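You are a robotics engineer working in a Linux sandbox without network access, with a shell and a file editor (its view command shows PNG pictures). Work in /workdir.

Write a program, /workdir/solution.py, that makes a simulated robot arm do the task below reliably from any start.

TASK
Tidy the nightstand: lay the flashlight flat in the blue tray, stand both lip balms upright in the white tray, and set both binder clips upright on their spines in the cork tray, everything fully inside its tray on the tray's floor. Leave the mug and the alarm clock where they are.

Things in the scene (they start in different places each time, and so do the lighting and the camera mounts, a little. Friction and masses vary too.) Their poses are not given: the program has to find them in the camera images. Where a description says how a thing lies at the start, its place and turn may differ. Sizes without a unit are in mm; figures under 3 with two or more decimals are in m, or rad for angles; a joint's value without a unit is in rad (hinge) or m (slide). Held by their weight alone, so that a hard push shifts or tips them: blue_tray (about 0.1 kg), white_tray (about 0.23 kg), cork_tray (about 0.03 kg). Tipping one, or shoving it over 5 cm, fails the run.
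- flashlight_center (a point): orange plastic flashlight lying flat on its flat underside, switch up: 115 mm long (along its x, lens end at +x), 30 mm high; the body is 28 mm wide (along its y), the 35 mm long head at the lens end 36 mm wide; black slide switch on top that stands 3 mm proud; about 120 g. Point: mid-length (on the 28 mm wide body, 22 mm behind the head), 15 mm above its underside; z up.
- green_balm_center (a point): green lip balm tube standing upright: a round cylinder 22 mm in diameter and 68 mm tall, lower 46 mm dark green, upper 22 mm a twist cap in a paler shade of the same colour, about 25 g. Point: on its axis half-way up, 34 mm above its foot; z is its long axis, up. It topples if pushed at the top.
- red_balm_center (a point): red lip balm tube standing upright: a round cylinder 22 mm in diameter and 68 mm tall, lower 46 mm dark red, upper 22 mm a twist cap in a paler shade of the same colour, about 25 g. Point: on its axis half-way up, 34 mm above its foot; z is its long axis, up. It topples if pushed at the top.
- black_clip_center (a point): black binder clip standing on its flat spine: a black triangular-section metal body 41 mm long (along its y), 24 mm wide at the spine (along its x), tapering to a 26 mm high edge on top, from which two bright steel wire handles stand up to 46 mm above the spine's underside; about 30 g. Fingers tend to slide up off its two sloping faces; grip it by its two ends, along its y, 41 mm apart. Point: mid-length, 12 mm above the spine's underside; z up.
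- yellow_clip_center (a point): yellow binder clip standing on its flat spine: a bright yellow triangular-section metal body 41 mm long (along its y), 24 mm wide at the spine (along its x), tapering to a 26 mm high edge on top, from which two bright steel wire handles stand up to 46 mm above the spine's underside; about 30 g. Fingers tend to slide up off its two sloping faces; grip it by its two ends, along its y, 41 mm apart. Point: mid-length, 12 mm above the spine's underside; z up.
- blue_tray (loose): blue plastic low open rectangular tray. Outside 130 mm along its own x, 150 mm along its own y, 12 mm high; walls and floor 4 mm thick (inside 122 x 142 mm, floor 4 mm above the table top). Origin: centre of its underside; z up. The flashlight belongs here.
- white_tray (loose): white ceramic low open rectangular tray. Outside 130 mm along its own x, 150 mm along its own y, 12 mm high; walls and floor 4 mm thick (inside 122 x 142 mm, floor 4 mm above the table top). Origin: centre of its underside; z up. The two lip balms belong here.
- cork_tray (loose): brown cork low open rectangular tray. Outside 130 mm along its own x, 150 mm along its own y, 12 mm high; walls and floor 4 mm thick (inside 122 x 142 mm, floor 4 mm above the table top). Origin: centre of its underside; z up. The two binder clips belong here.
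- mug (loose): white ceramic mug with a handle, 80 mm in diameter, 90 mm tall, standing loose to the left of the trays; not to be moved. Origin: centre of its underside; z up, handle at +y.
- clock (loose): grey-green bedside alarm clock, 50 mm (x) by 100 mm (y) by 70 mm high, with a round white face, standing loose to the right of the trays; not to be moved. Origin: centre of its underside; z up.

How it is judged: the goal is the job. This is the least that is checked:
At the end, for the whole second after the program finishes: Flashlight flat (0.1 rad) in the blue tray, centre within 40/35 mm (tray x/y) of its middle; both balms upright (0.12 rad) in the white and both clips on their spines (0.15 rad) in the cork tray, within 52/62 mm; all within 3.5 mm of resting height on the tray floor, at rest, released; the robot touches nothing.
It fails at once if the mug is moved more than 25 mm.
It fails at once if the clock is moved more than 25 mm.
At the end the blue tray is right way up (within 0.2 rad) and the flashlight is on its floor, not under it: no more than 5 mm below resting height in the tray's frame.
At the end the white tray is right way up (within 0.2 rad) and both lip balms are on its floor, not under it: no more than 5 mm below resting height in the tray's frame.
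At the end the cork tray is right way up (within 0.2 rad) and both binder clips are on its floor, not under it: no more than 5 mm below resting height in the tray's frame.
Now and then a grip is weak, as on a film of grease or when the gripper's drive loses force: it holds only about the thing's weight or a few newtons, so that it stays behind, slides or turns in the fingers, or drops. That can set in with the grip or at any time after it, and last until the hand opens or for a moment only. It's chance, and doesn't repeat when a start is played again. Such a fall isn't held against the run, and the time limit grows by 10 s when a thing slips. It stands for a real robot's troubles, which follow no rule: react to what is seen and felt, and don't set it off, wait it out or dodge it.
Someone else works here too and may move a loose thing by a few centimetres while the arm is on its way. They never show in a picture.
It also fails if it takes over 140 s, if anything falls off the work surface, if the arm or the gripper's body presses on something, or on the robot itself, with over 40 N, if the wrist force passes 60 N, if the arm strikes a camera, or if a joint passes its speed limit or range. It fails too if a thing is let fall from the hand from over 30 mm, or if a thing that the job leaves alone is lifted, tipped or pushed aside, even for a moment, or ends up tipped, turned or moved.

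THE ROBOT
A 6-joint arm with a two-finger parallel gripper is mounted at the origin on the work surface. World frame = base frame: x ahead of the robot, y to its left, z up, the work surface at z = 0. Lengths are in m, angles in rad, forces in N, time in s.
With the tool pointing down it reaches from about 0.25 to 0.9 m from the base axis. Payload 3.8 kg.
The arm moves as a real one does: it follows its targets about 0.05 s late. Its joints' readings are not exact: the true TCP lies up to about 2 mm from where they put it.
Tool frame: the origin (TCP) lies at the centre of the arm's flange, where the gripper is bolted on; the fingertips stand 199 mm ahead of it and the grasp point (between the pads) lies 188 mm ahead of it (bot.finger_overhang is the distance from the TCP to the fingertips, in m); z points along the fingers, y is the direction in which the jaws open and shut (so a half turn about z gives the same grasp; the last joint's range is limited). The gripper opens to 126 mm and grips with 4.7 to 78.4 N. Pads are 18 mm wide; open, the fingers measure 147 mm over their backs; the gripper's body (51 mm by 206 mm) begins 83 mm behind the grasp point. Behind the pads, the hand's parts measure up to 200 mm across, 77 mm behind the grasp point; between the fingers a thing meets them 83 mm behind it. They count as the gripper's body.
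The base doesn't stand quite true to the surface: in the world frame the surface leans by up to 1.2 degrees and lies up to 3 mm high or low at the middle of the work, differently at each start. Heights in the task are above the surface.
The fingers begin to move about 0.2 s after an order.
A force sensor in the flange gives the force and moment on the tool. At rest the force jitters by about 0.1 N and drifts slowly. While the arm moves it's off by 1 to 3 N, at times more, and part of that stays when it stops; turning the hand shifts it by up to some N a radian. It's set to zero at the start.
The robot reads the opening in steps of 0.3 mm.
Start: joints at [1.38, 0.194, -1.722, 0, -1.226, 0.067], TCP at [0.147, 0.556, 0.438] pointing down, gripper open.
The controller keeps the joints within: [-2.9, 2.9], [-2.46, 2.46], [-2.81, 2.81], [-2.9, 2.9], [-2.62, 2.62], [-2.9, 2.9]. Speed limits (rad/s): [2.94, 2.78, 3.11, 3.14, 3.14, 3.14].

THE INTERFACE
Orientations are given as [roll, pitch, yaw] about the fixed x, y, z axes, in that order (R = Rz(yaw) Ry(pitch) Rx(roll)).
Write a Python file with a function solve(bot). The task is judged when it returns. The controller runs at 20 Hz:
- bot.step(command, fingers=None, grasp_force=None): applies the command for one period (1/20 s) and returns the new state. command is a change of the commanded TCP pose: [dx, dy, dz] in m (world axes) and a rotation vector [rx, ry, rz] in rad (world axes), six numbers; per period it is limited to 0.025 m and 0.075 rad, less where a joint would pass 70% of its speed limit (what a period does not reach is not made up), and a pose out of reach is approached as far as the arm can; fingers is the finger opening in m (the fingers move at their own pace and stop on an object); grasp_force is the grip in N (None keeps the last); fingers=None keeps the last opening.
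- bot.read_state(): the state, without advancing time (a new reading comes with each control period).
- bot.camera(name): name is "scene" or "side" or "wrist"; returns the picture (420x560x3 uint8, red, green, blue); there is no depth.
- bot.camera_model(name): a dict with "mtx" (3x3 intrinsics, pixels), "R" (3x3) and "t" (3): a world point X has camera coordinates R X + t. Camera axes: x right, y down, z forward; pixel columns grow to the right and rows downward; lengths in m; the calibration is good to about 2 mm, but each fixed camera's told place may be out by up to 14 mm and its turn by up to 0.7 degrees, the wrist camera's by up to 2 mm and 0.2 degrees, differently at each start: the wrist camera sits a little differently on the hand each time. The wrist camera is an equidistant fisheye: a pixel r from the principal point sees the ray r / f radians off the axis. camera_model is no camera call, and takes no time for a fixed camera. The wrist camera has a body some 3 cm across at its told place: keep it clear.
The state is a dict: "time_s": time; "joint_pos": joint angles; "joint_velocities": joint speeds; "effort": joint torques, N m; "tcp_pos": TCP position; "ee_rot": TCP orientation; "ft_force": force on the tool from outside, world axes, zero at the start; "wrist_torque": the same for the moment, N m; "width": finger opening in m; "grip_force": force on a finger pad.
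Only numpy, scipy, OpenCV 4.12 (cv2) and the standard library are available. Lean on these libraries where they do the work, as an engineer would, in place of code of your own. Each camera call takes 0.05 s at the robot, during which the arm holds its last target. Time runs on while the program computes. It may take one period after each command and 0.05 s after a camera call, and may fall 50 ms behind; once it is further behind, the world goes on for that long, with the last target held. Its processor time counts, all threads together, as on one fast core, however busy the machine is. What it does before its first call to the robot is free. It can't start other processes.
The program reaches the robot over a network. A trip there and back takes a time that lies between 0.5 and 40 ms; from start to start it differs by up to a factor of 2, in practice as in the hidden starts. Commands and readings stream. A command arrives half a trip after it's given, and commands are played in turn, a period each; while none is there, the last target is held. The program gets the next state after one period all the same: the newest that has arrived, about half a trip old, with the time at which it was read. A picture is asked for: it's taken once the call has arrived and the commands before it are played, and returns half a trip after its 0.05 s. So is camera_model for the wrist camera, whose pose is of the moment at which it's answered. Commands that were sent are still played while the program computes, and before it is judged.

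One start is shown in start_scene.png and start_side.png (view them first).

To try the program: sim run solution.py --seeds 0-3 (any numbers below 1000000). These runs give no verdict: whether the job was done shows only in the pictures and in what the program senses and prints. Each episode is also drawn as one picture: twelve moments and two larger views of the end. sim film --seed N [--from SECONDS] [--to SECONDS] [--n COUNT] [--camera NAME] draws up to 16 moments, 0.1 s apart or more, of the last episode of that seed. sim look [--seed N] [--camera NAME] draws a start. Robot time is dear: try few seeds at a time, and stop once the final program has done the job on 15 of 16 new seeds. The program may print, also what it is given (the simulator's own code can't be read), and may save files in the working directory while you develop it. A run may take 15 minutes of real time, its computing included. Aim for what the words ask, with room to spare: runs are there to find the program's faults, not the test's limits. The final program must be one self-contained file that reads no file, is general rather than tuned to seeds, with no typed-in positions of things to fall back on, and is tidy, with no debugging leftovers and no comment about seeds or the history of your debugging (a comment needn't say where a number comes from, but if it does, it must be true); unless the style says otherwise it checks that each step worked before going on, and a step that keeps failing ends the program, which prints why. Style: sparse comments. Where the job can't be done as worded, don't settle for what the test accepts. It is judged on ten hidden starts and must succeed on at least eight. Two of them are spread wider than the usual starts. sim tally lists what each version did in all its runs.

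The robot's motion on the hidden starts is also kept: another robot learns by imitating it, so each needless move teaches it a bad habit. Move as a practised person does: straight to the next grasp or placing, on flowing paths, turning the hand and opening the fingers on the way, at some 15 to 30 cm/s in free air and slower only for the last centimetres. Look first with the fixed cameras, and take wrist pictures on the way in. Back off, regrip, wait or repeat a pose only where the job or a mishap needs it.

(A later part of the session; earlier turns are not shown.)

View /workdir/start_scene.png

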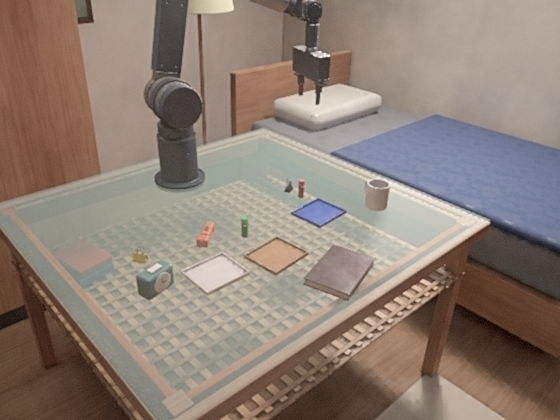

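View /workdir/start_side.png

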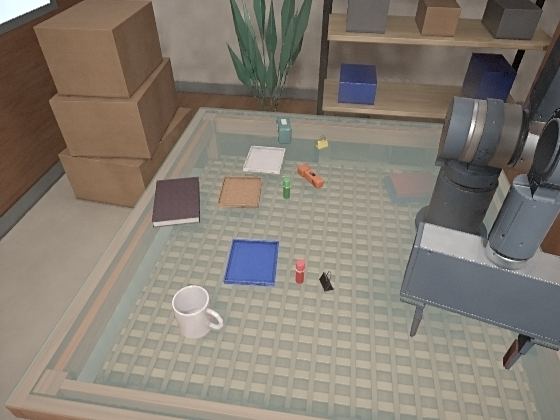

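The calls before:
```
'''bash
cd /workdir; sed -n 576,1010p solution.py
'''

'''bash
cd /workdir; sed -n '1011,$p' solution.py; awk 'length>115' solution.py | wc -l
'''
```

```text

def overlap(view, body, poses):
    """For each pose, how well its silhouette covers the body's colour around it."""
    shapes = [[view.project(apply(pose, part)) for part in body.parts] for pose in poses]
    corners = np.vstack(sum(shapes, []))
    size = np.array(view.clear.shape[::-1])
    low = np.clip(corners.min(0) - 25, 0, size - 2).astype(int)
    high = np.clip(corners.max(0) + 25, low + 2, size).astype(int)
    window = np.s_[low[1]:high[1]:2, low[0]:high[0]:2]
    clear = view.clear[window] > 0
    colour = (body.match(view.features[window] - view.glass) > 0) & clear
    scores = []
    for shape in shapes:
        inside = np.zeros(clear.shape, np.uint8)
        for part in shape:
            draw_hull(inside, (part - low) / 2, 1)
        scores.append(inside[colour].sum() / (colour.sum() + 0.4 * inside[clear & ~colour].sum() + 1))
    return np.array(scores)


def adjust(sighting, pose, prior, stiffness, scale=1.0):
    """Robust Gauss-Newton fit of a pose to edges, held towards a prior in shift and turn."""
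    for _ in range(3):
        away = np.append(pose[:3, 3] - prior[:3, 3], cv2.Rodrigues(pose[:3, :3] @ prior[:3, :3].T)[0])
        points = apply(pose, sighting.points)
        errors = sighting.errors(points + 1e-5 * np.eye(4, 3, -1)[:, None])
        shift = (errors[1:] - errors[0]).T / 1e-5
        jacobian = np.hstack([shift, np.cross(points - pose[:3, 3], shift)])
        weighted = jacobian.T * (0.25 / (scale ** 2 + errors[0] ** 2))
        step = -np.linalg.solve(stiffness + weighted @ jacobian, stiffness @ away + weighted @ errors[0])
        pose = frame(cv2.Rodrigues(step[3:])[0] @ pose[:3, :3], pose[:3, 3] + step[:3])
    return pose


def tolerance(shift, rotation, axes=np.eye(3)):
    both = np.kron(np.eye(2), axes)
    return both / np.square([*shift, *rotation]) @ both.T


SEATED = tolerance((0.02, 0.02, 1e-4), (1e-4, 1e-4, 0.3))
LEVEL = tolerance((0.02, 0.02, 0.005), (1e-4, 1e-4, 0.3))
ASKEW = tolerance((0.02, 0.02, 0.004), (0.1, 0.1, 0.3))

Fit = namedtuple("Fit", "quality pose sighting")


def fit(view, body, prior, stiffness):
    pose = prior
    for reach, scale in ((body.edge_reach, 3.0), (5, 1.5), (3, 1.0)):
        sighting = Sighting(view, body, pose, reach)
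        pose = adjust(sighting, pose, prior, stiffness, scale)
    return Fit(sighting.agreement(pose), pose, sighting)


# ---------------------------------------------------------------- world model

class World:
    def __init__(self):
        blue, white, cork = self.trays = [Tray("blue"), Tray("white"), Tray("cork")]
        self.things = [Flashlight(blue), Balm("green", white), Balm("red", white),
                       Clip("yellow", cork), Clip("black", cork)]
        # The extra solids cover the handle and the fixed cameras' error.
        self.mug = Body("mug", "glaze", [cylinder(0.04, 0.045)],
                        [cylinder(0.056, 0.045), cylinder(0.078, 0.03)])
        self.mug.yaws = [0.0]
        self.clock = Body("clock", "teal", [box((0.025, 0.05, 0.035))], [box((0.04, 0.065, 0.035))])
        self.bodies = [*self.trays, self.mug, self.clock, *self.things]
        self.plane = np.zeros(3)
        self.view_errors = np.zeros((2, 2))
        self.corrections = []
        self.climbs = []
        self.clutter = np.zeros((0, 3))

    def ground(self, pos):
        return self.plane[0] + (pos[..., :2] - WORK_MIDDLE) @ self.plane[1:]

    def support(self, body, pos):
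        point = np.append(pos[:2], 0)
        in_tray = body in self.things and any(tray.margin(point) > 0 for tray in self.trays)
        return self.ground(pos) + TRAY_FLOOR * in_tray

    def seat(self, body, pose):
        rot, pos = pose[:3, :3], pose[:3, 3]
        return frame(rot, (*pos[:2], self.support(body, pos) + body.height(rot)))

    def fit_plane(self):
        rows, values = list(np.diag([1 / 0.003, 1 / 0.012, 1 / 0.012])), [0, 0, 0]
        for body in self.bodies:
            if body.levels:
                x, y, z = np.median(body.levels, axis=0)
                sigma = (0.001 if body in self.trays else 0.002) * (1 + 1 / len(body.levels))
                rows.append(np.append(1, (x, y) - WORK_MIDDLE) / sigma)
                values.append(z / sigma)
        for climb in self.climbs:
            rows.append(np.append(0, climb[:2]) / 0.0015)
            values.append(climb[2] / 0.0015)
        before = [self.ground(body.pos) for body in self.bodies]
        self.plane = np.linalg.lstsq(np.array(rows), values, rcond=None)[0]
        for body, level in zip(self.bodies, before):
            body.pose[2, 3] += self.ground(body.pos) - level

    def note_contact(self, start, end):
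        """A thing lifted from the table at start touched a tray's floor at end."""
        climb = end - start - TRAY_FLOOR * UP
        if abs(climb[2] - self.ground(end) + self.ground(start)) < 0.007:
            self.climbs.append(climb)
            self.fit_plane()

    def may_be_at(self, body, points):
        if body is self.mug:
            return points[..., 1] > max(tray.pos[1] for tray in self.trays) + 0.08
        if body is self.clock:
            return points[..., 1] < min(tray.pos[1] for tray in self.trays) - 0.08
        free = np.ones(points.shape[:-1], bool)
        for other in self.bodies if body in self.things else []:
            if other is not body and other.pose is not None and not (body.upset and other in self.trays):
                free &= ~other.covers(points)
        return free

    def spot(self, views, body):
        """Best (score, pose) in each view at the place the views support most, or None."""
        rots = np.concatenate(body.standing() + (body.fallen()[:1] if body.upset else []))
        options = [[search(view, body, xy, 0.055, rots, self.ground(xy)) for view in views]
                   for xy in likely_spots(views, body, lambda points: self.may_be_at(body, points))]
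        hits = max(options, key=lambda option: sum(score for score, _ in option), default=None)
        return hits if hits and max(score for score, _ in hits) > (0.25 if body in self.things else 0.1) else None

    def adopt(self, body, hits):
        k = np.argmax([trust * score for trust, (score, _) in zip(VIEW_TRUST, hits)])
        clearest = max(hits, key=lambda hit: hit[0]) if body in self.trays else hits[k]
        body.pose = frame(clearest[1][:3, :3], hits[k][1][:3, 3] - np.append(self.view_errors[k], 0))
        body.seen = False

    def survey(self, views):
        found = {}
        for body in self.bodies:
            found[body] = self.spot(views, body)
            if found[body] is None:
                raise JobFailed(f"the {body.name} is not in the fixed cameras' pictures")
            self.adopt(body, found[body])
            for view, (score, pose) in zip(views, found[body]):
                if body.colour in ("cork", "teal", "orange") and score > 0.1:
                    view.hide(apply(pose, np.vstack(body.parts)), 1)
        gap = np.median([(a[1] - b[1])[:2, 3] for a, b in found.values()], axis=0)
        self.view_errors = np.array([gap * VIEW_TRUST[1], -gap * VIEW_TRUST[0]])
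        for body, hits in found.items():
            self.adopt(body, hits)
        self.map_clutter(views)

    def map_clutter(self, views):
        """Mark broad patches that both views show as neither glass nor a known body."""
        points = grid(WORK_MIDDLE, WORK_HALF, 0.015, CLUTTER_HEIGHT / 2)
        taken = np.all([norm(points - body.pos) > body.radius + 0.02 for body in self.bodies], axis=0)
        for view, error in zip(views, self.view_errors):
            features, clear = view.sample(view.project(points + np.append(error, 0)))
            taken &= clear & (off_glass(features) > 1)
        taken = cv2.dilate(cv2.erode(taken.astype(np.uint8), np.ones((5, 5))), np.ones((7, 7)))
        self.clutter = points[taken > 0] + CLUTTER_HEIGHT / 2 * UP

    def audit(self, views):
        """Reopen the job for any thing that the fixed cameras now show outside its tray."""
        for tray in self.trays:
            level = self.ground(tray.pos)
            trays = [search(view, tray, tray.pos[:2] + error, 0.06, [tray.rot], level)
                     for view, error in zip(views, self.view_errors)]
            for thing in (t for t in self.things if t.tray is tray):
                places = []
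                for view, (tray_score, tray_pose) in zip(views, trays):
                    score, pose = search(view, thing, tray_pose[:3, 3], 0.11, [thing.rot], level + TRAY_FLOOR)
                    pose[:2, 3] += tray.pos[:2] - tray_pose[:2, 3]
                    if min(score, tray_score) > 0.5:
                        places.append(pose)
                if places and all(tray.margin(apply(pose, thing.hull)).min() < -0.003 for pose in places):
                    thing.pose, thing.seen, thing.upset = places[0], False, True

    def on_rim(self, body, pose):
        if not body.upset:
            return False
        margins = [tray.margin(apply(pose, np.vstack(body.parts))) for tray in self.trays]
        return any(m.min() < -0.006 and m.max() > 0.002 for m in margins)

    def settle(self, view, body, pose):
        """Fit from a rough pose; a thing that came down across a tray's rim may lie askew."""
        pose = self.seat(body, pose)
        if not self.on_rim(body, pose):
            return fit(view, body, pose, LEVEL)
        pose[2, 3] = self.ground(pose[:3, 3]) + body.height(pose[:3, :3]) + 0.009
        return fit(view, body, pose, ASKEW)

    def fits_near(self, view, body, groups, reach):
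        fits = []
        for rots in groups:
            score, pose = search(view, body, body.pos, reach, rots, self.support(body, body.pos))
            if score > 0.15:
                fits += [self.settle(view, body, start) for start in (pose, *body.twins(pose))]
        return [f for f in fits if f.sighting.visible > (0.3 if body.upset or f.pose[2, 2] > 0.7 else 0.6)
                and not self.mug.covers(f.pose[:3, 3]) and not self.clock.covers(f.pose[:3, 3])]

    def best_fit(self, view, body, reach, thorough):
        def merit(f):
            unturned = abs((f.pose[:3, :3] * body.rot).sum(0)).min()
            habit = 0.2 if body in self.trays and body.seen else 0.04
            doubt = (0.03 if body.upset else 0.2) * (f.pose[2, 2] < 0.7)
            if body.seen and view.towards_eye(body.pos)[2] < 0.8 and f.pose[:3, 2] @ body.rot[:, 2] < -0.5:
                doubt += 0.3
            return f.quality + body.marks(view, f.pose) + habit * unturned - doubt

        fits = [self.settle(view, body, body.pose)] if body.seen or not body.upset else []
        if body.upset or not body.seen or fits[0].quality < 0.7:
            fits += self.fits_near(view, body, body.standing(), reach)
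        if thorough and max(map(merit, fits), default=0) < (body.sure_merit if body.upset else 0.55):
            fits += [f for f in self.fits_near(view, body, body.fallen(), reach) if f.quality > 0.62]
        return max(fits, key=merit, default=Fit(0.0, None, None))

    def track(self, view, body, reach=0.07, least=0.45, thorough=True):
        """Update a body from a wrist picture; False if it is not near where it was."""
        best = self.best_fit(view, body, reach, thorough)
        if thorough and best.quality < 0.68 and isinstance(body, (Clip, Tray)):
            # A flat face that mirrors a lamp shows white whatever its colour.
            body.glaring = True
            second = self.best_fit(view, body, reach, thorough)
            body.glaring = False
            if second.quality > max(best.quality + 0.05, 0.65) and body.marks(view, second.pose) > -0.06:
                best = second
        if best.quality < least:
            return False
        pose = best.pose
        body.upset |= pose[2, 2] < 0.9
        if not body.seen and not body.upset:
            self.correct_unseen(pose[:2, 3] - body.pos[:2])
        steep = view.to_camera[2, 2] < -0.93 and view.towards_eye(pose[:3, 3])[2] > 0.8
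        if steep and best.quality > 0.8 and best.sighting.visible > 0.55 and not body.upset:
            excess = pose[2, 3] - self.seat(body, pose)[2, 3]
            body.levels.append((*pose[:2, 3], self.ground(pose[:3, 3]) + excess))
            self.fit_plane()
        if not self.on_rim(body, pose):
            pose = adjust(best.sighting, pose, self.seat(body, pose), SEATED, 2.5)
        body.pose, body.seen = pose, True
        return True

    def correct_unseen(self, shift):
        """Carry the fixed cameras' error, as the wrist camera finds it, over to the other bodies."""
        before = np.median([(0, 0), *self.corrections], axis=0)
        self.corrections += 2 * [before + np.clip(shift, -0.025, 0.025)]
        change = np.median([(0, 0), *self.corrections], axis=0) - before
        self.view_errors -= change
        for body in self.bodies:
            if not body.seen:
                body.pose[:2, 3] += change

    def update(self, view, target, held=None):
        """Track the target and its nearest neighbours in view."""
        others = [b for b in self.trays + self.things if b not in (target, held)]
        others.sort(key=lambda b: norm(b.pos - target.pos) - b.radius)
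        for body in [b for b in others[:4] if Sighting(view, b, b.pose, 3).visible > 0.6][:2]:
            if not self.track(view, body, least=0.72, thorough=False) and body in self.things:
                sighting = Sighting(view, body, body.pose, 10)
                if sighting.visible > 0.9 and overlap(view, body, [body.pose])[0] < 0.35:
                    self.track(view, body, least=0.7)
        return self.track(view, target)

    def clearance(self, q, boxes, ignore):
        """Least distance from boxes fixed to the hand to the other bodies, for rows of q."""
        poses = hand_pose(q).astype(np.float32)
        cloud = np.vstack([self.clutter, *(apply(b.pose, b.cloud) for b in self.bodies if b is not ignore)])
        cloud = cloud[cloud[:, 2] > self.ground(cloud) + 0.006].astype(np.float32)
        least = np.full(len(q), 0.03)
        for half, centre in boxes:
            centres = poses[:, :3, :3] @ np.float32(centre) + poses[:, :3, 3]
            extent = abs(poses[:, :3, :3]) @ half + 0.03
            near = cloud[((cloud > (centres - extent).min(0)) & (cloud < (centres + extent).max(0))).all(1)]
            if len(near):
                local = poses[:, :3, :3].transpose(0, 2, 1) @ (near.T - centres[:, :, None])
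                least = np.minimum(least, (abs(local) - np.float32(half)[:, None]).max(1).min(1))
        return least


# ---------------------------------------------------------------- motion

Goal = namedtuple("Goal", "q opening drop creep cost blocked", defaults=(None, 0.0, 0.0, 0.0, False))


class Route:
    """Straight rise, arch over the obstacles and straight descent, with a speed profile."""

    RISEN, ABOVE, END = 10, 70, 110

    def __init__(self, start, rise, goal, clearance):
        self.clearance, self.creep, self.lands = clearance, goal.creep, goal.drop > 0
        self.at, self.speed, self.cruise = 0.0, 0.0, CRUISE
        a, b = start + rise * RAISE, goal.q + goal.drop * RAISE
        u = np.linspace(0, 1, self.ABOVE - self.RISEN + 1)
        arch = a + np.outer((1 - np.cos(np.pi * u)) / 2, b - a)
        if max(abs(a[4]), abs(b[4])) > 0.3 and abs(b[3] - a[3]) > 0.5:
            # Turning with the hand near upright keeps the wrist off its singularity.
            arch[:, 3] = a[3] + (b[3] - a[3]) * smoothstep((u - 0.12) / 0.76)
            arch[:, 4] = a[4] * smoothstep(1 - 2 * u) + b[4] * smoothstep(2 * u - 1)
        arch[:, 2] += min(0.15 * norm(b[:2] - a[:2]), 0.035) * self.hump(len(u)) * (1 if rise else u)
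        self.q = np.vstack([np.linspace(start, a, self.RISEN, endpoint=False), arch[:-1],
                            np.linspace(b, goal.q, self.END - self.ABOVE + 1)])
        self.clear_from(self.RISEN)
        self.retime()

    @staticmethod
    def hump(count):
        return 1 - abs(np.linspace(-1, 1, count)) ** 2.5

    def clear_from(self, first):
        span = self.q[first:self.ABOVE + 1]
        probes = np.linspace(0, len(span) - 1, 21).astype(int)
        xy = span[probes, :2]
        for _ in range(10):
            gaps = self.clearance(span[probes])
            wanted = np.minimum(gaps[0] + 0.2 * norm(xy - xy[0]), gaps[-1] + 0.2 * norm(xy - xy[-1]))
            if (gaps > np.minimum(0.7 * wanted - 0.002, 0.02))[1:-1].all():
                break
            span[:, 2] += 0.012 * self.hump(len(span))

    def retarget(self, q, by):
        first = int(np.ceil(self.at))
        self.q[first:] += np.outer(smoothstep((np.arange(first, self.END + 1) - first) / max(by - first, 6)),
                                   q - self.q[-1])
        if first < self.ABOVE - 6:
            self.clear_from(first)
        self.cruise = np.clip(self.speed, 0.15, 0.2)
        self.retime()

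    def retime(self):
        moves = np.diff(self.q, axis=0) * (1, 1, 1, TURN_RADIUS, 1.3 * TURN_RADIUS)
        swing = abs(np.diff(joint_angles(self.q), axis=0)).max(1)
        lengths = np.maximum(norm(moves), swing * CRUISE / JOINT_SPEED) + 1e-9
        self.arc = np.append(0, np.cumsum(lengths))
        bend = norm(np.diff(moves / lengths[:, None], axis=0)) / np.maximum(lengths[1:], 0.001)
        limit = np.minimum(self.cruise, np.sqrt(ACCELERATION / (np.pad(bend, 1) + 1e-6)))
        left = np.maximum(self.arc[-1] - self.arc - self.creep, 0)
        limit = np.minimum(limit, CREEP_SPEED + (4 if self.lands else 12) * left)
        reserve = limit ** 2 + 2 * ACCELERATION * self.arc
        self.limit = np.sqrt(np.minimum.accumulate(reserve[::-1])[::-1] - 2 * ACCELERATION * self.arc)

    def advance(self):
        index = np.arange(len(self.q))
        s = np.interp(self.at, index, self.arc)
        allowed = np.interp(s + 0.5 * self.speed * PERIOD, self.arc, self.limit)
        self.speed = min(self.speed + ACCELERATION * PERIOD, allowed)
        self.at = np.interp(s + self.speed * PERIOD, self.arc, index)
        return np.array([np.interp(self.at, index, column) for column in self.q.T])

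    def best_sight(self, body):
        """Index for an early wrist picture of the body, or None on a short route."""
        before = self.arc[self.ABOVE] - self.arc
        index = np.flatnonzero((before > 0.04) & (before < 0.18))
        index = index[index > self.RISEN + 8]
        if not len(index):
            return None
        around = body.pos + cylinder(0.7 * body.radius + 0.025, 0)
        local = (around - self.q[index, None, :3]) @ hand_pose(self.q[index])[:, :3, :3]
        x, y, z = np.moveaxis(local, -1, 0)
        in_view = (x > 0.005 - 0.4 * z) & (x < 0.115 + 0.25 * z) & (abs(y) < 0.09 + 0.5 * z)
        return index[np.argmax(in_view.mean(1) - 2 * abs(before[index] - 0.11))]


class Arm:
    def __init__(self, bot):
        self.bot = bot
        self.state = bot.read_state()
        model = bot.camera_model("wrist")
        self.wrist_mtx = model["mtx"]
        self.target = self.hand()
        self.mount = np.linalg.inv(frame(model["R"], model["t"]) @ self.target)
        self.q = np.array([*self.target[:3, 3], self.state["ee_rot"][2], 0.0])
        self.velocity = np.zeros(5)
        self.opening, self.force = self.state["width"], Thing.force
        self.held_width = None
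        self.loads, self.free_load = [0.0], 0.0

    def hand(self):
        roll, pitch, yaw = self.state["ee_rot"]
        rot = turn(2, yaw) @ turn(1, pitch) @ turn(0, roll)
        return frame(rot, self.state["tcp_pos"] + GRASP_DEPTH * rot[:, 2])

    def boxes(self, opening):
        """The wrist, the flange link, the camera and the hand."""
        return [((0.075, 0.085, 0.05), (0, 0, -GRASP_DEPTH - WRIST_LENGTH)),
                ((0.032, 0.032, 0.05), (0, 0, -GRASP_DEPTH - 0.05)),
                ((0.02, 0.02, 0.02), self.mount[:3, 3]), *hand_boxes(opening)]

    def step(self, q):
        target = hand_pose(q)
        shift = apply(target, -GRASP_DEPTH * UP) - apply(self.target, -GRASP_DEPTH * UP)
        spin = cv2.Rodrigues(target[:3, :3] @ self.target[:3, :3].T)[0]
        self.state = self.bot.step(np.append(shift, spin), self.opening, self.force)
        self.velocity, self.q, self.target = q - self.q, q, target
        self.loads.append(self.state["ft_force"][2])
        if self.held_width and abs(self.state["width"] - self.held_width) > 0.005:
            raise Mishap("it slipped")

    def resync(self):
        """At rest, make up for any command that the controller cut short."""
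        hand = self.hand()
        if norm((hand - self.target)[:3, 3]) > 0.008 or abs(hand - self.target).max() > 0.03:
            yaw = self.q[3] + (self.state["ee_rot"][2] - self.q[3] + np.pi) % (2 * np.pi) - np.pi
            self.target, self.q = hand, np.array([*hand[:3, 3], yaw, self.state["ee_rot"][1]])

    def wait(self, steps, until=lambda: False):
        for _ in range(steps):
            if until():
                return True
            self.step(self.q)
        return until()

    @property
    def load(self):
        return self.loads[-1] - self.free_load

    def lift_off(self):
        """Raise the fingertips just clear of what they press on."""
        level, peak = self.hand()[2, 3], self.load
        # Joint friction holds the arm until its target is several millimetres ahead.
        for lead in np.arange(0.004, 0.013, 0.0005):
            self.step(self.q + (level + lead - self.q[2]) * RAISE)
            if self.load < max(0.5 * peak, TOUCH_FORCE):
                break
        self.step(self.q + (level + 0.001 - self.q[2]) * RAISE)

    def close_on(self, width, force):
        self.opening, self.force = 0.0, force
        settled = 0
        for _ in range(20):
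            self.step(self.q)
            if self.load > 4 * TOUCH_FORCE:
                self.lift_off()
            gap = self.state["width"] - width
            settled += abs(gap) < 0.002
            if gap < -0.5 * width or settled > 3 or settled and self.state["grip_force"] > 0.8 * force:
                break
```

```text

    def open_to(self, opening):
        enough = 0.4 * self.state["width"] + 0.6 * opening - 0.001
        self.opening = max(opening, self.state["width"])
        for _ in range(4):
            if self.wait(14, lambda: self.state["width"] > enough):
                self.resync()
                return
            self.lift_off()
            self.step(self.q + 0.004 * RAISE)
        raise JobFailed("the fingers do not open")

    def brake(self):
        velocity = self.velocity
        count = int(norm(velocity * (1, 1, 1, TURN_RADIUS, TURN_RADIUS)) / (1.5 * ACCELERATION * PERIOD ** 2))
        for k in range(count, 0, -1):
            self.step(self.q + velocity * k / (count + 1))

    def follow(self, route, until):
        while route.at < until:
            self.step(route.advance())

    def descend(self, route):
        """Follow the route to its end or to a contact; True if the contact was a firm one."""
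        while route.at < Route.END:
            self.free_load = np.median(self.loads[-7:])
            self.step(route.advance())
            if self.load > (SEAT_FORCE if self.held_width else TOUCH_FORCE + 30 * route.speed):
                self.step(self.q + np.clip(self.hand()[2, 3] - self.q[2], 0.0015, 0.01) * RAISE)
                if not self.held_width:
                    self.lift_off()
                self.velocity = np.zeros(5)
                return True
            # In a weak grip the thing slides as it lands, and little more than its weight comes off.
            due = self.held_width and self.hand()[2, 3] < route.q[-1, 2] + OVERTRAVEL - 0.001
            if due and np.median(self.loads[-4:]) - np.mean(self.loads[-20:-7]) > WEIGHT_RELIEF:
                break
        return False

    def wrist_view(self):
        before, start = self.hand(), self.state["time_s"]
        image = self.bot.camera("wrist")
        self.state = self.bot.read_state()
        after = self.hand()
        # The exposure is one period older than the state that follows it.
        share = np.clip(1 - PERIOD / max(self.state["time_s"] - start, PERIOD), 0, 1)
        spin = cv2.Rodrigues(after[:3, :3] @ before[:3, :3].T)[0]
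        hand = frame(cv2.Rodrigues(share * spin)[0] @ before[:3, :3], (before + share * (after - before))[:3, 3])
        view = View(image, self.wrist_mtx, hand @ self.mount, fisheye=True)
        for half, centre in hand_boxes(self.state["width"]):
            view.hide(apply(hand, box(half, centre)), 3)
        view.balance()
        return view, hand

    def fixed_views(self):
        views = []
        for name in ("side", "scene"):
            model = self.bot.camera_model(name)
            view = View(self.bot.camera(name), model["mtx"], np.linalg.inv(frame(model["R"], model["t"])),
                        fisheye=False)
            for half, centre in hand_boxes(self.state["width"]):
                view.hide(apply(self.hand(), box(np.add(half, 0.012), centre)), 5)
            links = arm_points(self.state["joint_pos"], self.hand())
            for a, b, radius in zip(links, links[1:], (0.1, 0.09, 0.07, 0.05)):
                view.hide(np.vstack([a + radius * CORNERS, b + radius * CORNERS]), 3)
            view.balance()
            views.append(view)
        self.state = self.bot.read_state()
        return views


# ---------------------------------------------------------------- the job

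class Job:
    def __init__(self, bot):
        self.world = World()
        self.arm = Arm(bot)
        self.hold = None
        self.lifted_from = None
        self.released = None
        self.rise = 0.0

    def run(self):
        world = self.world
        world.survey(self.arm.fixed_views())
        while True:
            if self.arm.state["time_s"] > TIME_LIMIT + 10 * sum(t.mishaps for t in world.things):
                raise JobFailed("time has run out")
            if self.hold is None:
                thing = self.choose()
            try:
                if thing:
                    if self.hold is not None or self.pick(thing):
                        self.place(thing)
                elif self.withdraw():
                    return
            except Mishap as mishap:
                self.recover(self.released or thing, mishap)

    def choose(self):
        """First thing of the shortest round, with dropped ones early and hemmed-in ones late."""
        todo = [thing for thing in self.world.things if not thing.in_place()]
        first = {}
        for thing in todo:
            goal = self.grasp(thing, self.arm.q, 0.0)
            first[thing] = 0.3 * max(goal.cost - 0.4, 0) + 3 * goal.blocked - 1.2 * thing.upset

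        def length(order):
            stops = [self.arm.q[:3]] + [pos for thing in order for pos in (thing.pos, thing.tray.pos)]
            return norm(np.diff(stops, axis=0)).sum() + first[order[0]]

        return min(permutations(todo), key=length)[0] if todo else None

    def strain(self, q, boxes, thing):
        """Cost of hand poses for being near obstacles, the table or the joints' limits."""
        cost = 3 * np.maximum(1 - self.world.clearance(q, boxes, thing) / 0.016, 0) ** 2
        joints = joint_angles(q)
        cost += 30 * (np.maximum(JOINT_LOW - joints, 0) + np.maximum(joints - JOINT_HIGH, 0)).sum(1)
        camera = (hand_pose(q) @ self.arm.mount)[:, :3, 3]
        return cost + 300 * np.maximum(0.075 - camera[:, 2], 0)

    def grasp(self, thing, near, loyalty):
        """Best grasp of the thing as it lies, preferring little turning from the pose near."""
        yaws, width = thing.jaws()
        point = apply(thing.pose, thing.grip_point)
        floor = self.world.support(thing, point) + 0.001
        rows, costs = [], []
        for yaw in np.add.outer(yaws, np.pi * np.arange(-2, 2)).ravel():
            twist = abs(yaw - np.arctan2(point[1], point[0]))
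            # A fallen thing is taken with the hand tilted one way and stood up by tilting it the other.
            tip = np.arctan2(thing.pose[:2, 2] @ (np.cos(yaw), np.sin(yaw)), thing.pose[2, 2])
            for share in (0.0, 0.15, 0.25, 0.35, 0.42, 0.5) if abs(tip) > 0.6 else (0.0,):
                pitch = share * np.clip(tip, -1.8, 1.8)
                if twist < 2.8:
                    rows.append((*point[:2], max(point[2], floor + fingertip_depth(pitch)), yaw, pitch))
                    costs.append(0.15 * twist ** 2 + 8 * max(abs(tip - pitch) - 0.85, 0) + 1.5 * (pitch < 0))
        q, costs = np.array(rows), np.array(costs)
        costs += loyalty * abs(q[:, 3:] - near[3:]).sum(1)
        cost = np.inf
        for gap, lift, price in GRIP_COMPROMISES:
            if costs.min() + price < cost:
                tried = min(width + 2 * gap, FULL_OPENING)
                total = costs + price + self.strain(q + lift * RAISE, self.arm.boxes(tried), thing)
                if total.min() < cost:
                    cost, chosen, opening = total.min(), q[np.argmin(total)] + lift * RAISE, tried
        heights = np.arange(0, 0.07, 0.004)
        tight = heights[self.world.clearance(chosen + np.outer(heights, RAISE), hand_boxes(opening), thing) < 0.002]
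        creep = tight.max() + 0.006 if len(tight) else 0.008 * self.world.on_rim(thing, thing.pose)
        if thing.lean > 0.6 and not isinstance(thing, Flashlight):
            # It lies so low that the fingertips must feel for the surface.
            chosen[2] -= 0.005
            creep = max(creep + 0.005, 0.012)
        drop = max(thing.top + 0.022 + TIP - chosen[2], creep + 0.012)
        return Goal(chosen, opening, drop, creep, cost, blocked=len(tight) > 0)

    def held_box(self, thing):
        points = apply(self.hold, thing.hull)
        return np.ptp(points, axis=0) / 2, (points.max(0) + points.min(0)) / 2

    def berth(self, thing, near, loyalty):
        """Best hand pose to stand the held thing in its tray, ending a little below contact."""
        tray = thing.tray
        pitch = np.clip(np.arctan2(-self.hold[0, 2], -self.hold[2, 2]), -MAX_PITCH, MAX_PITCH)
        carried = hand_pose((0, 0, 0, 0, pitch)) @ self.hold
        heading = np.arctan2(tray.pose[1, 0], tray.pose[0, 0]) - np.arctan2(carried[1, 0], carried[0, 0])
        z = self.world.ground(tray.pos) + TRAY_FLOOR + thing.height(carried[:3, :3])
        rows = []
        for spot, angle in thing.berths:
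            x, y, _ = apply(tray.pose, (*spot, 0))
            bearing = np.arctan2(y, x)
            yaw = bearing + (heading + angle - bearing + np.pi) % (2 * np.pi) - np.pi
            rows.append((*((x, y, z) - turn(2, yaw) @ carried[:3, 3]), yaw, pitch))
        q = np.array(rows)
        opening = min(self.arm.held_width + 0.02, FULL_OPENING)
        cost = self.strain(q, [*self.arm.boxes(opening), self.held_box(thing)], thing)
        cost += loyalty * (abs(q[:, 3] - near[3]) + 8 * norm(q[:, :2] - near[:2])) + 0.1 * (q[:, 3] - bearing) ** 2
        # With the tray's middle ahead of the hand, the wrist camera sees more of the tray.
        cost -= 4 * ((tray.pos - q[:, :3]) * turn(2, q[:, 3])[:, :, 0]).sum(1)
        for mate in self.world.things:
            if mate is not thing:
                cost += 40 * np.maximum(0.06 - norm(q[:, :2] - mate.pos[:2]), 0)
        return Goal(q[np.argmin(cost)] - OVERTRAVEL * RAISE, opening, OVERTRAVEL + LIFT,
                    OVERTRAVEL + (0.008 if thing.upset else 0.002), cost.min())

    def approach(self, thing, aim, look):
        """Travel to above the goal, re-aiming from wrist pictures; return the rest of the route."""
        arm = self.arm
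        goal = aim(thing, arm.q, loyalty=0.6)

        def clearance(q):
            held = [] if self.hold is None else [self.held_box(thing)]
            return self.world.clearance(q, arm.boxes(goal.opening) + held, thing if held else None)

        for _ in range(4):
            route = Route(arm.q, self.rise, goal, clearance)
            arm.follow(route, Route.RISEN)
            self.rise = 0.0
            self.check_released()
            if self.hold is None:
                arm.opening = goal.opening
            target = thing if self.hold is None else thing.tray
            sight = route.best_sight(target)
            if sight and (not target.seen or thing.upset or target is thing and route.arc[sight] > 0.15):
                arm.follow(route, sight)
                look(thing)
                goal = aim(thing, goal.q, loyalty=1.5)
                route.retarget(goal.q, Route.ABOVE)
            arm.follow(route, Route.ABOVE - 1)
            if not look(thing):
                raise Mishap("it is not where it was")
            planned, goal = goal, aim(thing, goal.q, loyalty=2.5)
            if norm((goal.q - planned.q) * (1, 1, 0.5, 0.04, 0.04)) < 0.008:
                route.retarget(goal.q, Route.ABOVE + 18)
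                return route, goal
            arm.brake()
        raise Mishap("its goal keeps moving")

    def look_at_thing(self, thing):
        return self.world.update(self.arm.wrist_view()[0], thing)

    def look_at_tray(self, thing):
        view, hand = self.arm.wrist_view()
        self.measure_hold(view, hand, thing)
        for part in thing.parts:
            view.hide(apply(hand @ self.hold, part), 5)
        found = self.world.update(view, thing.tray, held=thing)
        if not thing.upset:
            # A better estimate of the surface also tells how high up the thing was gripped.
            self.hold[2, 3] -= thing.pos[2] - self.lifted_from[2]
            self.lifted_from = thing.pos.copy()
        return found or thing.tray.seen and Sighting(view, thing.tray, thing.tray.pose, 3).visible < 0.5

    def measure_hold(self, view, hand, thing):
        """Notice whether the thing has slid or turned between the pads."""
        loose = tolerance((0.003, 0.003, 0.005), (0.02, 0.2, 0.02), hand[:3, :3])
        expected = hand @ self.hold
        if Sighting(view, thing, expected, 6).agreement(expected, 5) > 0.7:
            return
        starts = [frame(np.eye(3), -slide * UP) @ hand @ frame(turn(1, angle), 0) @ self.hold
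                  for angle in np.linspace(-1.2, 1.2, 17) for slide in (0, 0.008, 0.016, 0.026)]
        ranked = np.argsort(-overlap(view, thing, starts))
        fits = [fit(view, thing, expected, 30 * loose), fit(view, thing, expected, loose),
                *(fit(view, thing, starts[k], loose) for k in ranked[:3])]
        merits = overlap(view, thing, [f.pose for f in fits]) + [f.quality for f in fits]
        if merits.max() > max(merits[0] + 0.3, 1.4):
            print(f"The {thing.name} has shifted in the fingers.")
            self.hold, thing.upset = squared(np.linalg.inv(hand) @ fits[np.argmax(merits)].pose), True

    def pick(self, thing):
        arm = self.arm
        route, goal = self.approach(thing, self.grasp, self.look_at_thing)
        if thing.in_place() or goal.blocked and self.choose() is not thing:
            arm.brake()
            return False
        arm.opening = goal.opening
        self.rise = goal.drop
        if arm.descend(route) and arm.q[2] > goal.q[2] + goal.creep + 0.009:
            raise Mishap("the fingers met something on the way down")
        width = thing.jaws()[1]
        arm.close_on(width, thing.force)
        if abs(arm.state["width"] - width) > 0.004:
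            closed = arm.state["width"]
            arm.open_to(goal.opening)
            raise Mishap(f"the fingers closed to {1000 * closed:.0f} mm")
        arm.held_width = arm.state["width"]
        self.hold = squared(np.linalg.inv(arm.hand()) @ thing.pose)
        self.lifted_from = thing.pos.copy()
        self.rise = LIFT
        return True

    def place(self, thing):
        arm = self.arm
        route, goal = self.approach(thing, self.berth, self.look_at_tray)
        firm = arm.descend(route)
        pose = arm.hand() @ self.hold
        if firm and not thing.upset:
            self.world.note_contact(self.lifted_from, pose[:3, 3])
        thing.pose = self.world.seat(thing, frame(turn(2, np.arctan2(pose[1, 0], pose[0, 0])), pose[:3, 3]))
        thing.upset |= route.at == Route.END
        arm.held_width, self.hold = None, None
        arm.open_to(goal.opening)
        self.released = thing
        self.rise = thing.top + 0.015 + TIP - arm.q[2]

    def check_released(self):
        thing = self.released
        if thing:
            if not (self.look_at_thing(thing) and thing.in_place()):
                raise Mishap("it does not stand right in its tray")
            thing.upset, self.released = False, None

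    def lift_to(self, z, opening=None):
        arm = self.arm
        goal = Goal(np.array([*arm.q[:2], max(z, arm.q[2] + self.rise + 0.005), arm.q[3], 0.0]))
        route = Route(arm.q, self.rise, goal, lambda q: np.ones(len(q)))
        arm.follow(route, Route.RISEN + 15)
        arm.opening = opening or arm.opening
        arm.follow(route, Route.END)
        if opening:
            arm.wait(10, lambda: arm.state["width"] > 0.8 * opening)
        self.rise = 0.0

    def withdraw(self):
        self.lift_to(LOOK_HEIGHT)
        self.check_released()
        self.world.audit(self.arm.fixed_views())
        return all(thing.in_place() for thing in self.world.things)

    def recover(self, thing, mishap):
        arm, world = self.arm, self.world
        print(f"Trouble with the {thing.name}: {mishap}.")
        width, arm.held_width = arm.held_width, None
        arm.brake()
        self.released = None
        thing.seen, thing.upset = False, True
        thing.mishaps += 1
        if thing.mishaps > MAX_MISHAPS:
            self.lift_to(LOOK_HEIGHT)
            raise JobFailed(f"the {thing.name} keeps failing: {mishap}")
        if self.hold is not None:
            gone = arm.wait(5, lambda: arm.state["width"] < 0.004)
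            pose = arm.hand() @ self.hold
            if abs(arm.state["width"] - width) < 0.003:
                arm.held_width = width
                self.find(thing.tray)
                return
            if not gone and pose[2, 3] - world.seat(thing, pose)[2, 3] > SLIP_SAG + 0.022:
                # Caught by a narrower part, such as a clip's handles, and too high to let go.
                arm.held_width = arm.state["width"]
                self.hold[2, 3] += SLIP_SAG
                self.rise = SLIP_SAG
                return
            thing.pose, self.hold = world.seat(thing, pose), None
            if not gone:
                arm.open_to(min(width + 0.015, FULL_OPENING))
        self.find(thing)

    def find(self, body):
        """Rise clear and look for a body again, however it now lies."""
        arm, world = self.arm, self.world
        for height in (LOOK_HEIGHT, 2 * LOOK_HEIGHT):
            self.lift_to(height, LOOK_OPENING if self.hold is None else None)
            if world.track(arm.wrist_view()[0], body, reach=height, least=0.65):
                return
            hits = world.spot(arm.fixed_views(), body)
            if hits:
                world.adopt(body, hits)
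                return
        raise JobFailed(f"the {body.name} cannot be found")


def solve(bot):
    try:
        Job(bot).run()
        print("Done: everything was seen in its tray.")
    except JobFailed as failure:
        print("Stopped:", failure)
1
```

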